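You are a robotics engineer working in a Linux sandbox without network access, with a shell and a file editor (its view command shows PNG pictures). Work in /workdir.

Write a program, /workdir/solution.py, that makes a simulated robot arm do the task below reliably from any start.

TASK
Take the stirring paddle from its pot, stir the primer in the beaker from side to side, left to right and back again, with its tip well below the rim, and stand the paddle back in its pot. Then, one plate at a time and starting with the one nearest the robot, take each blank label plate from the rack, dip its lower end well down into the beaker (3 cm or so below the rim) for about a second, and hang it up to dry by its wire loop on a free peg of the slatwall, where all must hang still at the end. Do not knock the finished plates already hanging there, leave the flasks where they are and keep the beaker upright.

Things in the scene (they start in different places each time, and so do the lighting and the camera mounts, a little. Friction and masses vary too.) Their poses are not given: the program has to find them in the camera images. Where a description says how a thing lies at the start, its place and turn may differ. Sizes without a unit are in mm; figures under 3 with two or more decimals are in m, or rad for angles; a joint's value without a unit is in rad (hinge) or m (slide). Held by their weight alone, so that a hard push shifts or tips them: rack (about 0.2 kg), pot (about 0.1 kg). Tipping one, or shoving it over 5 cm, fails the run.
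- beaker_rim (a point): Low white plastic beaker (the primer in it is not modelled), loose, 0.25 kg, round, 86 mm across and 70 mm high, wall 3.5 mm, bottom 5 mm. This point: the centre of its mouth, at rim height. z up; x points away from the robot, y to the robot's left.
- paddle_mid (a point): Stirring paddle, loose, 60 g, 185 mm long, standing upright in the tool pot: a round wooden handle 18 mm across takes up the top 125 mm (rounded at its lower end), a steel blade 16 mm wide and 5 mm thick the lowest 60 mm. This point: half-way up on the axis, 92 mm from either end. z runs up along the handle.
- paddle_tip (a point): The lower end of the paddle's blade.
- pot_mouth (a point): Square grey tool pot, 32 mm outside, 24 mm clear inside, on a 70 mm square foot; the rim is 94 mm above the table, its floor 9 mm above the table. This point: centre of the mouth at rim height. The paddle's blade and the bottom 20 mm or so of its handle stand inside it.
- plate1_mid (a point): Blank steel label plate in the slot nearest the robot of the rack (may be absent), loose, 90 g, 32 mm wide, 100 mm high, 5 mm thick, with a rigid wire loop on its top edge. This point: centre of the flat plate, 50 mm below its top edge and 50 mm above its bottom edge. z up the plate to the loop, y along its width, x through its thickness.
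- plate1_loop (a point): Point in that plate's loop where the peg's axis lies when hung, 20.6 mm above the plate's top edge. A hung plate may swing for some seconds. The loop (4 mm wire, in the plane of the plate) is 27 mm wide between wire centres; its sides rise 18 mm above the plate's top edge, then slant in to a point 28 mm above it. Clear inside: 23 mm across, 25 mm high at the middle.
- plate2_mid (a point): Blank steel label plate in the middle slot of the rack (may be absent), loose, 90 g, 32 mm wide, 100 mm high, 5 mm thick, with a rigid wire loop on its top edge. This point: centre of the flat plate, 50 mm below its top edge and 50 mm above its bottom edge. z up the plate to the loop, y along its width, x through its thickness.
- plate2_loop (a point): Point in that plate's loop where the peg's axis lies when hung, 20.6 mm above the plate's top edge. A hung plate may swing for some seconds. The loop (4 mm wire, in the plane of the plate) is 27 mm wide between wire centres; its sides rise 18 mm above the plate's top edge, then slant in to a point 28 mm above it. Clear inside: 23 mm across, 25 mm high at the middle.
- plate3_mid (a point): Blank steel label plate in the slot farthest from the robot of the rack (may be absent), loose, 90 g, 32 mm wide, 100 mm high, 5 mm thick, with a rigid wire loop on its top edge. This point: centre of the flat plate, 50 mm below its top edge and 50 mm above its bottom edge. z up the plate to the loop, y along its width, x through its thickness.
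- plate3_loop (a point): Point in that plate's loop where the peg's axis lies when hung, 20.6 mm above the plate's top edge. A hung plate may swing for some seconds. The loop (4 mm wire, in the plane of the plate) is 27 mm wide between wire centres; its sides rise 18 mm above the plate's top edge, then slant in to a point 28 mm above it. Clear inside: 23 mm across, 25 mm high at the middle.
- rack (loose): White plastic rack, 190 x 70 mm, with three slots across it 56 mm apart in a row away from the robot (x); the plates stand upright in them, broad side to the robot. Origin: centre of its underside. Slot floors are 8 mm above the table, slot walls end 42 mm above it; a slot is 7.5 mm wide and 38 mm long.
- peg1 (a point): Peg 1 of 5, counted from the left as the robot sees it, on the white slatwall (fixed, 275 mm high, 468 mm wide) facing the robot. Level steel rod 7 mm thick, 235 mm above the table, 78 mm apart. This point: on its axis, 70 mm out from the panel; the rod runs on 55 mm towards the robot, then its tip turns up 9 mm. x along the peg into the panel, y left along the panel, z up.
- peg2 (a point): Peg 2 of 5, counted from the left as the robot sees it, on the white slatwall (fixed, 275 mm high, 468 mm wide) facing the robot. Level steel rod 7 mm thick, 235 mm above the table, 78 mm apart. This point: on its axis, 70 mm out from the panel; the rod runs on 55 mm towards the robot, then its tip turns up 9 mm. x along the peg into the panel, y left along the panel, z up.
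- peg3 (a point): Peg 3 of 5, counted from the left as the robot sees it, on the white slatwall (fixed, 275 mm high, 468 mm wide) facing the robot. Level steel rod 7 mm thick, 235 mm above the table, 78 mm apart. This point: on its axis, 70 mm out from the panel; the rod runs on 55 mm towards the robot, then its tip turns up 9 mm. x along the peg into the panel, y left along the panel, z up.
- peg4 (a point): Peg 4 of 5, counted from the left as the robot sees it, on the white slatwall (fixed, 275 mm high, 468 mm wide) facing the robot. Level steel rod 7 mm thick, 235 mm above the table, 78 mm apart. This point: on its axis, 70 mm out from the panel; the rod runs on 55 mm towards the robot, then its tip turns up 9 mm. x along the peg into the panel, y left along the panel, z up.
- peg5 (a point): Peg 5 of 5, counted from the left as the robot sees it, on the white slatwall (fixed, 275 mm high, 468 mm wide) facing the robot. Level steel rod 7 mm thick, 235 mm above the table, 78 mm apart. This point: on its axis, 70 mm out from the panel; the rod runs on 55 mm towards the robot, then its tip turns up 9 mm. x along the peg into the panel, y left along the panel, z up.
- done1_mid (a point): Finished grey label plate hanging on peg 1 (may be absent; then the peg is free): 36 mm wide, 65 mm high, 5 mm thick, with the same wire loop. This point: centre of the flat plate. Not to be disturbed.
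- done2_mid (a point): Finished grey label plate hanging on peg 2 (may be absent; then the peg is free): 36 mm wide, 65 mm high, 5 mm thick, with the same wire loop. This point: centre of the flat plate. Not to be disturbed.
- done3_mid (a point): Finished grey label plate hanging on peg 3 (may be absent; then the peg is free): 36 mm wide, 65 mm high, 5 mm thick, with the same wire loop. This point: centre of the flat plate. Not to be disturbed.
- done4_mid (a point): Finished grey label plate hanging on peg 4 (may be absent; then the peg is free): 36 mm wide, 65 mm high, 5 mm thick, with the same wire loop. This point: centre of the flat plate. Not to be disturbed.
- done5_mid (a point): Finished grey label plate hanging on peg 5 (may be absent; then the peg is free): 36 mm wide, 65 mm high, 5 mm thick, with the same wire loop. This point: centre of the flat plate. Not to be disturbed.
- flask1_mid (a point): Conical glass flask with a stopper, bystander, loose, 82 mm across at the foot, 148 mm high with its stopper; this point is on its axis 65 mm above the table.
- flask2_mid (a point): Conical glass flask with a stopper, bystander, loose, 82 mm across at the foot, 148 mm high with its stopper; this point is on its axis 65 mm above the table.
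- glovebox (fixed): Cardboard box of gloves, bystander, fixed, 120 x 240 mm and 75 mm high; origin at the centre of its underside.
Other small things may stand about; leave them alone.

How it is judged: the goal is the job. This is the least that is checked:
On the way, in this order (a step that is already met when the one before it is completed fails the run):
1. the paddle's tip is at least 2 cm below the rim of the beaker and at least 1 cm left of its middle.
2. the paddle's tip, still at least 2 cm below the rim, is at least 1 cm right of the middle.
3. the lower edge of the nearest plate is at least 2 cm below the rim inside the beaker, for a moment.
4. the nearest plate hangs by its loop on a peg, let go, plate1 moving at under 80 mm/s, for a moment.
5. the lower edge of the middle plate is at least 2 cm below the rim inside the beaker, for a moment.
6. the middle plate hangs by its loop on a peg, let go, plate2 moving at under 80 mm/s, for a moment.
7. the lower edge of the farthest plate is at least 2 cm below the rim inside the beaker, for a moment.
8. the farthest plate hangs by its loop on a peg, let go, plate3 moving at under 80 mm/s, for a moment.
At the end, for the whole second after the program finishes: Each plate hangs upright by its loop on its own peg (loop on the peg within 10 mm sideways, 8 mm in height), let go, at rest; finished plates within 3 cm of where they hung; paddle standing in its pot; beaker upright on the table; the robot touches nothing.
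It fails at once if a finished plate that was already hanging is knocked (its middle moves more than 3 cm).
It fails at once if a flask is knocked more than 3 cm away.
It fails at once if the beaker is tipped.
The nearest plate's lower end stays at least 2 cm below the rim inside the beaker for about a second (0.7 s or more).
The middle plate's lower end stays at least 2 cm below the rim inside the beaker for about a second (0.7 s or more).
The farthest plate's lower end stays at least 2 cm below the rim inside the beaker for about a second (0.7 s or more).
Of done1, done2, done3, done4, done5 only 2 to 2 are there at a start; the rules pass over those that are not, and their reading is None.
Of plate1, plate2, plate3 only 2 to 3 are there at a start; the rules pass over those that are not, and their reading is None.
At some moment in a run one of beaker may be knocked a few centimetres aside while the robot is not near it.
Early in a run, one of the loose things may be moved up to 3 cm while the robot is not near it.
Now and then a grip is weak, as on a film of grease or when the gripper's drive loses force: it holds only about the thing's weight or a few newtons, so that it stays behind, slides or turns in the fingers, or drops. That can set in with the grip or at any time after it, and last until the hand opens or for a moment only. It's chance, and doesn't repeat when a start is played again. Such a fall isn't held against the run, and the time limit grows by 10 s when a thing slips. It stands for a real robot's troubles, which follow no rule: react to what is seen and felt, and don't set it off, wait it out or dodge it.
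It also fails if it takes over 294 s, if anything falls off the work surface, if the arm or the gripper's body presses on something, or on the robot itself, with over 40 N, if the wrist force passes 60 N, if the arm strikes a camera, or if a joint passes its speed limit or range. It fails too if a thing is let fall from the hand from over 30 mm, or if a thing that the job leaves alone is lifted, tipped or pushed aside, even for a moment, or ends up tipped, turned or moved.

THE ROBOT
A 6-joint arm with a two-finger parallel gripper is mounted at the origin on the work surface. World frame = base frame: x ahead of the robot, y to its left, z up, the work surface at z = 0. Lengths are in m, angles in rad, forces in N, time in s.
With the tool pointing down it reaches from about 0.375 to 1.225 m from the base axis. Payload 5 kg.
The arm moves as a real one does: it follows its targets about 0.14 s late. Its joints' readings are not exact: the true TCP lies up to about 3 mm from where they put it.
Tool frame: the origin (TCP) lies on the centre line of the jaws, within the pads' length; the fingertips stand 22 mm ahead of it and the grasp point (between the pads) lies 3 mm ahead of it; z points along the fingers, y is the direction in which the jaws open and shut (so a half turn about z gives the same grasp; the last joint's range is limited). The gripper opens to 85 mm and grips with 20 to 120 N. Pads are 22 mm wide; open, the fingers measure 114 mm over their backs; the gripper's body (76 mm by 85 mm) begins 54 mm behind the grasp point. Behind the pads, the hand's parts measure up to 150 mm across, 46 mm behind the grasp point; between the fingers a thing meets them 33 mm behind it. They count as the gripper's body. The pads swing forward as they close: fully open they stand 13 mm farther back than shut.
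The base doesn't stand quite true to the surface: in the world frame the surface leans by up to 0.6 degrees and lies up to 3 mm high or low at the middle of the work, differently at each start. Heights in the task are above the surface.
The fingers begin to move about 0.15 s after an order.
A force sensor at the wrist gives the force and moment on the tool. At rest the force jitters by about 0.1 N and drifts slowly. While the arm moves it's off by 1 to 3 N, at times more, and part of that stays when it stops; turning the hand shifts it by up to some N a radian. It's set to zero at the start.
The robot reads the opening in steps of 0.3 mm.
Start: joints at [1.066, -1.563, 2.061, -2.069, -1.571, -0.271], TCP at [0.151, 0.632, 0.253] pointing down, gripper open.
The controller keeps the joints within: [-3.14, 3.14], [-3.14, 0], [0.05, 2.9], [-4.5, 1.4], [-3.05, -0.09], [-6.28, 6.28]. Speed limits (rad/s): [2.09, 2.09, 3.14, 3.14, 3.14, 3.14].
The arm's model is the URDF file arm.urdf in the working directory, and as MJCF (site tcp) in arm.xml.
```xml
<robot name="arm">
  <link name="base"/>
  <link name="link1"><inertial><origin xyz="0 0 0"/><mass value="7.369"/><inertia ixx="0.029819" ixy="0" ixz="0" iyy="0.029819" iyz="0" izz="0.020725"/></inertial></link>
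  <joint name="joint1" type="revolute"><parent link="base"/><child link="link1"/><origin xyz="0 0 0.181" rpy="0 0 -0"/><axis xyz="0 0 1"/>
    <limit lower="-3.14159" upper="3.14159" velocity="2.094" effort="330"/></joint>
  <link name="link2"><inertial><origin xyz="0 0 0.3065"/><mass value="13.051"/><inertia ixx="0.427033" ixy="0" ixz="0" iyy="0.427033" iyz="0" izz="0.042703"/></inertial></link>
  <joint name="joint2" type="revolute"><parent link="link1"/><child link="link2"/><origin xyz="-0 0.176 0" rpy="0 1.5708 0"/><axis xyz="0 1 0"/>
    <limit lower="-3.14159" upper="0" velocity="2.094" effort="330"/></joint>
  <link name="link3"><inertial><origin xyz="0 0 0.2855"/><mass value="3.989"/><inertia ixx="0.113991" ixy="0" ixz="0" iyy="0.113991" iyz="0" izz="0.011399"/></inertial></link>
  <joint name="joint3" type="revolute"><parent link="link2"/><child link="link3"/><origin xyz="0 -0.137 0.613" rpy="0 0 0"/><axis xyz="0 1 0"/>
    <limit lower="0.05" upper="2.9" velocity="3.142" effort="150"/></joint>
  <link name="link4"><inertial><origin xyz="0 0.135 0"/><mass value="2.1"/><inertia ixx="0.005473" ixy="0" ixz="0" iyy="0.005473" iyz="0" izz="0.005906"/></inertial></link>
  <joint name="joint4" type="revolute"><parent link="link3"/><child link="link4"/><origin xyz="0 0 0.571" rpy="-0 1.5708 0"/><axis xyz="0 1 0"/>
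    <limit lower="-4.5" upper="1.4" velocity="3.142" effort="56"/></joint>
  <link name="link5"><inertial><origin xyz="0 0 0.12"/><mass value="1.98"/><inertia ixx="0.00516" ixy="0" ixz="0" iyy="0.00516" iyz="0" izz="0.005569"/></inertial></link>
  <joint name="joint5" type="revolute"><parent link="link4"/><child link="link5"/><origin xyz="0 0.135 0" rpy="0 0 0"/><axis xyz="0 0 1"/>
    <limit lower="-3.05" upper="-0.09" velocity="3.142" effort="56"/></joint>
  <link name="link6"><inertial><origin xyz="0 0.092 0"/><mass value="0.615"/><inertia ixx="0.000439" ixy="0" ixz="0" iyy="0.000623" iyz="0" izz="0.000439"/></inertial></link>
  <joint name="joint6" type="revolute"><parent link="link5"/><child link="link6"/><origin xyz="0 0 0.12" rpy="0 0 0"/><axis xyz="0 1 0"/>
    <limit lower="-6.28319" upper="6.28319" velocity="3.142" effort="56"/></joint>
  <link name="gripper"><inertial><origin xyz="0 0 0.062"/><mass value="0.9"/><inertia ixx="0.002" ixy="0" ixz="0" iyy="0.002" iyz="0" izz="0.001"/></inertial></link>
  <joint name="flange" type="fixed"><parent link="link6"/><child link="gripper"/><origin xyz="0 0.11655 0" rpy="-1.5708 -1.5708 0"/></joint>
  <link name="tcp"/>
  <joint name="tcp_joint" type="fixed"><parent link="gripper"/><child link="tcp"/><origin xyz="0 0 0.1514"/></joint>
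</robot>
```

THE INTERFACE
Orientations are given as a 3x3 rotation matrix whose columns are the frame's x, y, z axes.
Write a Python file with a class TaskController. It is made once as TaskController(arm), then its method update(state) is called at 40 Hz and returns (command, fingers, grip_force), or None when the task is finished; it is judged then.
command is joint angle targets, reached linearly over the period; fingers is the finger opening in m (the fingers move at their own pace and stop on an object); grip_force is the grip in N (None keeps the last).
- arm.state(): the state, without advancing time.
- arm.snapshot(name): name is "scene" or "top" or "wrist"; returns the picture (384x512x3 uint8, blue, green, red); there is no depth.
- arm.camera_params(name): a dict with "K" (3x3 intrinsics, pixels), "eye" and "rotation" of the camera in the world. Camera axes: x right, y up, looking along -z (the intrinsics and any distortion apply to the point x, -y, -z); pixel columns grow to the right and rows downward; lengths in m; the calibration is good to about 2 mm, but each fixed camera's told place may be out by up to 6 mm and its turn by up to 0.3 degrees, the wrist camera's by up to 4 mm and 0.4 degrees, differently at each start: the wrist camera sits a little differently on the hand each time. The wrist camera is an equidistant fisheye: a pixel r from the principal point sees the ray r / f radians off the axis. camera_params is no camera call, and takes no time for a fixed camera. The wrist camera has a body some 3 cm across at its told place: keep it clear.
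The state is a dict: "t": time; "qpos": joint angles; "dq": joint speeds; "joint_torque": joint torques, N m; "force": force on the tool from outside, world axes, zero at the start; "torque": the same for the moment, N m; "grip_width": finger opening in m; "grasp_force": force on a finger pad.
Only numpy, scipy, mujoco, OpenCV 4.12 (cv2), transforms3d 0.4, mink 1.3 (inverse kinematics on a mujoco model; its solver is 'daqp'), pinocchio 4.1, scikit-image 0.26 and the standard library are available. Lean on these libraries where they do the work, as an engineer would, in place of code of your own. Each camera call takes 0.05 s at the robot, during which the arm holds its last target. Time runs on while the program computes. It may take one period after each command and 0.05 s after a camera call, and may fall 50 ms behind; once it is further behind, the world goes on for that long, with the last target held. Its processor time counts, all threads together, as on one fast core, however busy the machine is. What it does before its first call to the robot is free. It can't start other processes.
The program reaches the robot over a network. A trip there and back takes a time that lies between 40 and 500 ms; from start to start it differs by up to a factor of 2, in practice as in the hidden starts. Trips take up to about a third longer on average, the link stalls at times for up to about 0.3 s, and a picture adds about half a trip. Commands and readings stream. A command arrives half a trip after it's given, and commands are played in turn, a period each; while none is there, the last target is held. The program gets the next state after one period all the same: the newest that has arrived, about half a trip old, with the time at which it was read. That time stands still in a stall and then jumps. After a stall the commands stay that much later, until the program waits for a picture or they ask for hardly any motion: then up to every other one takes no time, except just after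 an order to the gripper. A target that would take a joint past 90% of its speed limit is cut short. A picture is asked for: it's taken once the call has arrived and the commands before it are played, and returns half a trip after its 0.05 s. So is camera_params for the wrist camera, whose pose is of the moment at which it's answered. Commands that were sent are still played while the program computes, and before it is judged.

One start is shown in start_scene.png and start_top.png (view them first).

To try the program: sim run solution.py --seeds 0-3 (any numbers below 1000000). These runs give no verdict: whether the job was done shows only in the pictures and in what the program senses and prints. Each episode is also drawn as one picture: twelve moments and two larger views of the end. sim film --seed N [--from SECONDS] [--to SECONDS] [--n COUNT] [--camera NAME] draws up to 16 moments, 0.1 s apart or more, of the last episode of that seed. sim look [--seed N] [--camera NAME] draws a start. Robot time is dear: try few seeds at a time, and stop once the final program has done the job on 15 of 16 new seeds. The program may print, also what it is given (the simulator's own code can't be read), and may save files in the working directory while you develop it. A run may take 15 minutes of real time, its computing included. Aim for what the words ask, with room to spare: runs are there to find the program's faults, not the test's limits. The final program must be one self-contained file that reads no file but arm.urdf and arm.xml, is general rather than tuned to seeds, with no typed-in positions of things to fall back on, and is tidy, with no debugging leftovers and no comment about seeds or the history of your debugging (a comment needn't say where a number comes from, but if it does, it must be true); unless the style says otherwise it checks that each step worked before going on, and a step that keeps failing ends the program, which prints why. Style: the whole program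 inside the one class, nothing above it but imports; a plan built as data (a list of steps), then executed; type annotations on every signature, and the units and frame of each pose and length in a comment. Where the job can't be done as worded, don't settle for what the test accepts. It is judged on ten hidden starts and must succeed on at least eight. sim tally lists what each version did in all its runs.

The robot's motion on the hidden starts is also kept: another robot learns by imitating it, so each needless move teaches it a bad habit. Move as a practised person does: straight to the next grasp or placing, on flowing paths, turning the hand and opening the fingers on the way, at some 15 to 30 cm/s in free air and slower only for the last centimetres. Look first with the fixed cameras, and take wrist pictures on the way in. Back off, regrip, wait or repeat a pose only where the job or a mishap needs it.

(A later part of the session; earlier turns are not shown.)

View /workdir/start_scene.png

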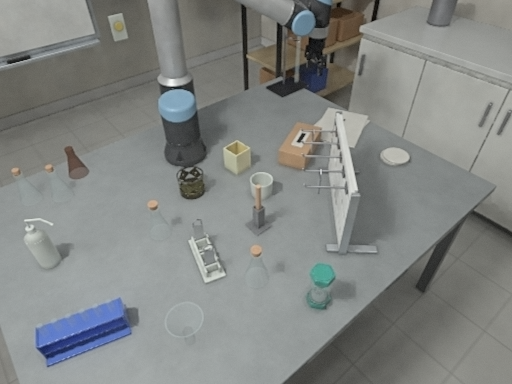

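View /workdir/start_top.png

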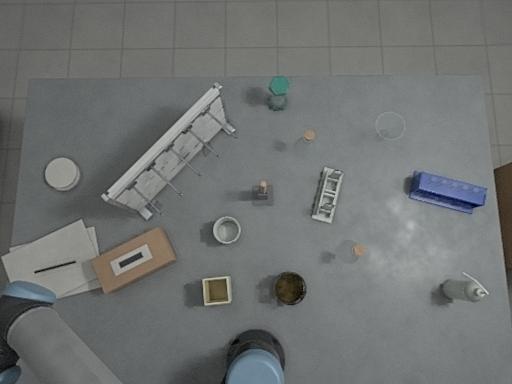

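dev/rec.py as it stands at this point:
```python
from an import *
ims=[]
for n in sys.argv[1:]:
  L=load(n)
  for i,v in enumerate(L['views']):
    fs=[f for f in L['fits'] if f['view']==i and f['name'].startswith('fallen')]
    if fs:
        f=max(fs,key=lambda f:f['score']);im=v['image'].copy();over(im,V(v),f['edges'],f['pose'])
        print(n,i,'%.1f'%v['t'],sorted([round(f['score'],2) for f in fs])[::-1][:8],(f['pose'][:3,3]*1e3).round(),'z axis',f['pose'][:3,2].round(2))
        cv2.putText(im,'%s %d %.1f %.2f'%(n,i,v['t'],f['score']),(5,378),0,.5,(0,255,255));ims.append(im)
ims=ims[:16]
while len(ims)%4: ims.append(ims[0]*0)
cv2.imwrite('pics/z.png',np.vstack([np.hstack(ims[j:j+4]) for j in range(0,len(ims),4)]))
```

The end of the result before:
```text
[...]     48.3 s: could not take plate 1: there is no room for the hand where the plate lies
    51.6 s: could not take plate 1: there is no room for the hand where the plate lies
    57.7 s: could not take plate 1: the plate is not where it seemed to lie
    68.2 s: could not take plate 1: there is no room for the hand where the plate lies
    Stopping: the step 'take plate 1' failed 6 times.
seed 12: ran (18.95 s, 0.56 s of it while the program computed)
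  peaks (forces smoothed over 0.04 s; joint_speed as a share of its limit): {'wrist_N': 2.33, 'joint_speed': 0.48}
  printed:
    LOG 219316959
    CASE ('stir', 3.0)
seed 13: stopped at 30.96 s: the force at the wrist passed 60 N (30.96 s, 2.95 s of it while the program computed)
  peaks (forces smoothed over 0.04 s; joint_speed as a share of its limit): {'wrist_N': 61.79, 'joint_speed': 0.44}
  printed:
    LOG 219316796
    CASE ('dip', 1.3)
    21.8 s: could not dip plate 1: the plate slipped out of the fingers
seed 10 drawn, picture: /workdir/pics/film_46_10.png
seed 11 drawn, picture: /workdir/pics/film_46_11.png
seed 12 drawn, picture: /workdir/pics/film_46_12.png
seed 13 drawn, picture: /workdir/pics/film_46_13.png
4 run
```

```bash
cd /workdir; python dev/rec.py 219316796 219316981; python - <<'E'
import pickle,numpy as np
np.set_printoptions(precision=1,suppress=True,linewidth=200)
T=np.array(pickle.load(open(f'data/run_219316796.pkl','rb'))['trace']);print(T[-3:,:11]*[1,1e3,1e3,1e3,1e3,1e3,1e3,1,1,1,1e3])
E
sim film --seed 13 --from 26 --to 31 --n 8
```

View /workdir/pics/z.png

View /workdir/pics/film_46_13.png

```text
219316796 8 23.5 [0.62, 0.62, 0.46, 0.42, 0.37, 0.37, 0.36, 0.35] [414.  -6.  -1.] z axis [0.24 0.97 0.  ]
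219316796 9 28.6 [0.71] [413.  -5.  -1.] z axis [ 0.24  0.97 -0.  ]
219316981 10 27.2 [0.58, 0.5, 0.44, 0.42, 0.38, 0.37, 0.36, 0.35] [406.  64.   4.] z axis [-0.06  0.08  0.99]
219316981 11 32.0 [0.14] [394.  57.   7.] z axis [-0.02  0.16  0.99]
219316981 12 34.3 [0.55, 0.42, 0.39, 0.34, 0.33, 0.32, 0.26, 0.26] [552. 143.  -1.] z axis [ 0.14  0.99 -0.01]
219316981 13 39.7 [0.62] [552. 147.  -3.] z axis [0.16 0.99 0.01]
219316981 14 43.1 [0.61, 0.52, 0.49, 0.46, 0.45, 0.45, 0.44, 0.44] [550. 143.  -2.] z axis [0.17 0.99 0.  ]
219316981 15 48.3 [0.67] [550. 147.  -4.] z axis [0.17 0.99 0.01]
219316981 16 51.6 [0.62, 0.54, 0.49, 0.46, 0.45, 0.44, 0.44, 0.4] [549. 142.  -2.] z axis [0.17 0.99 0.  ]
219316981 17 52.9 [0.65, 0.62, 0.48, 0.48, 0.46, 0.45, 0.43, 0.42] [388.  88.   3.] z axis [0.03 0.09 1.  ]
219316981 18 57.7 [0.07] [377.  84.   9.] z axis [0.08 0.13 0.99]
219316981 19 60.2 [0.34, 0.33, 0.28, 0.25, 0.23, 0.23, 0.22, 0.21] [274. -14.  -0.] z axis [-0.87 -0.49 -0.  ]
219316981 20 63.1 [0.56, 0.43, 0.4, 0.38, 0.38, 0.36, 0.36, 0.31] [552. 143.  -2.] z axis [ 0.16  0.99 -0.  ]
219316981 21 68.2 [0.64] [551. 147.  -2.] z axis [ 0.19  0.98 -0.  ]
[[ 28.4 426.2  42.5  97.  426.4  42.5  94.   -0.2   0.1  -0.5  50. ]
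 [ 28.5 426.2  42.5  96.2 426.4  42.5  94.    0.1   0.6  -0.4  50. ]
 [ 28.5 426.2  42.5  95.6 426.4  42.5  94.    0.5   0.7  -0.5  50. ]]
picture: /workdir/pics/part_1_13.png
```

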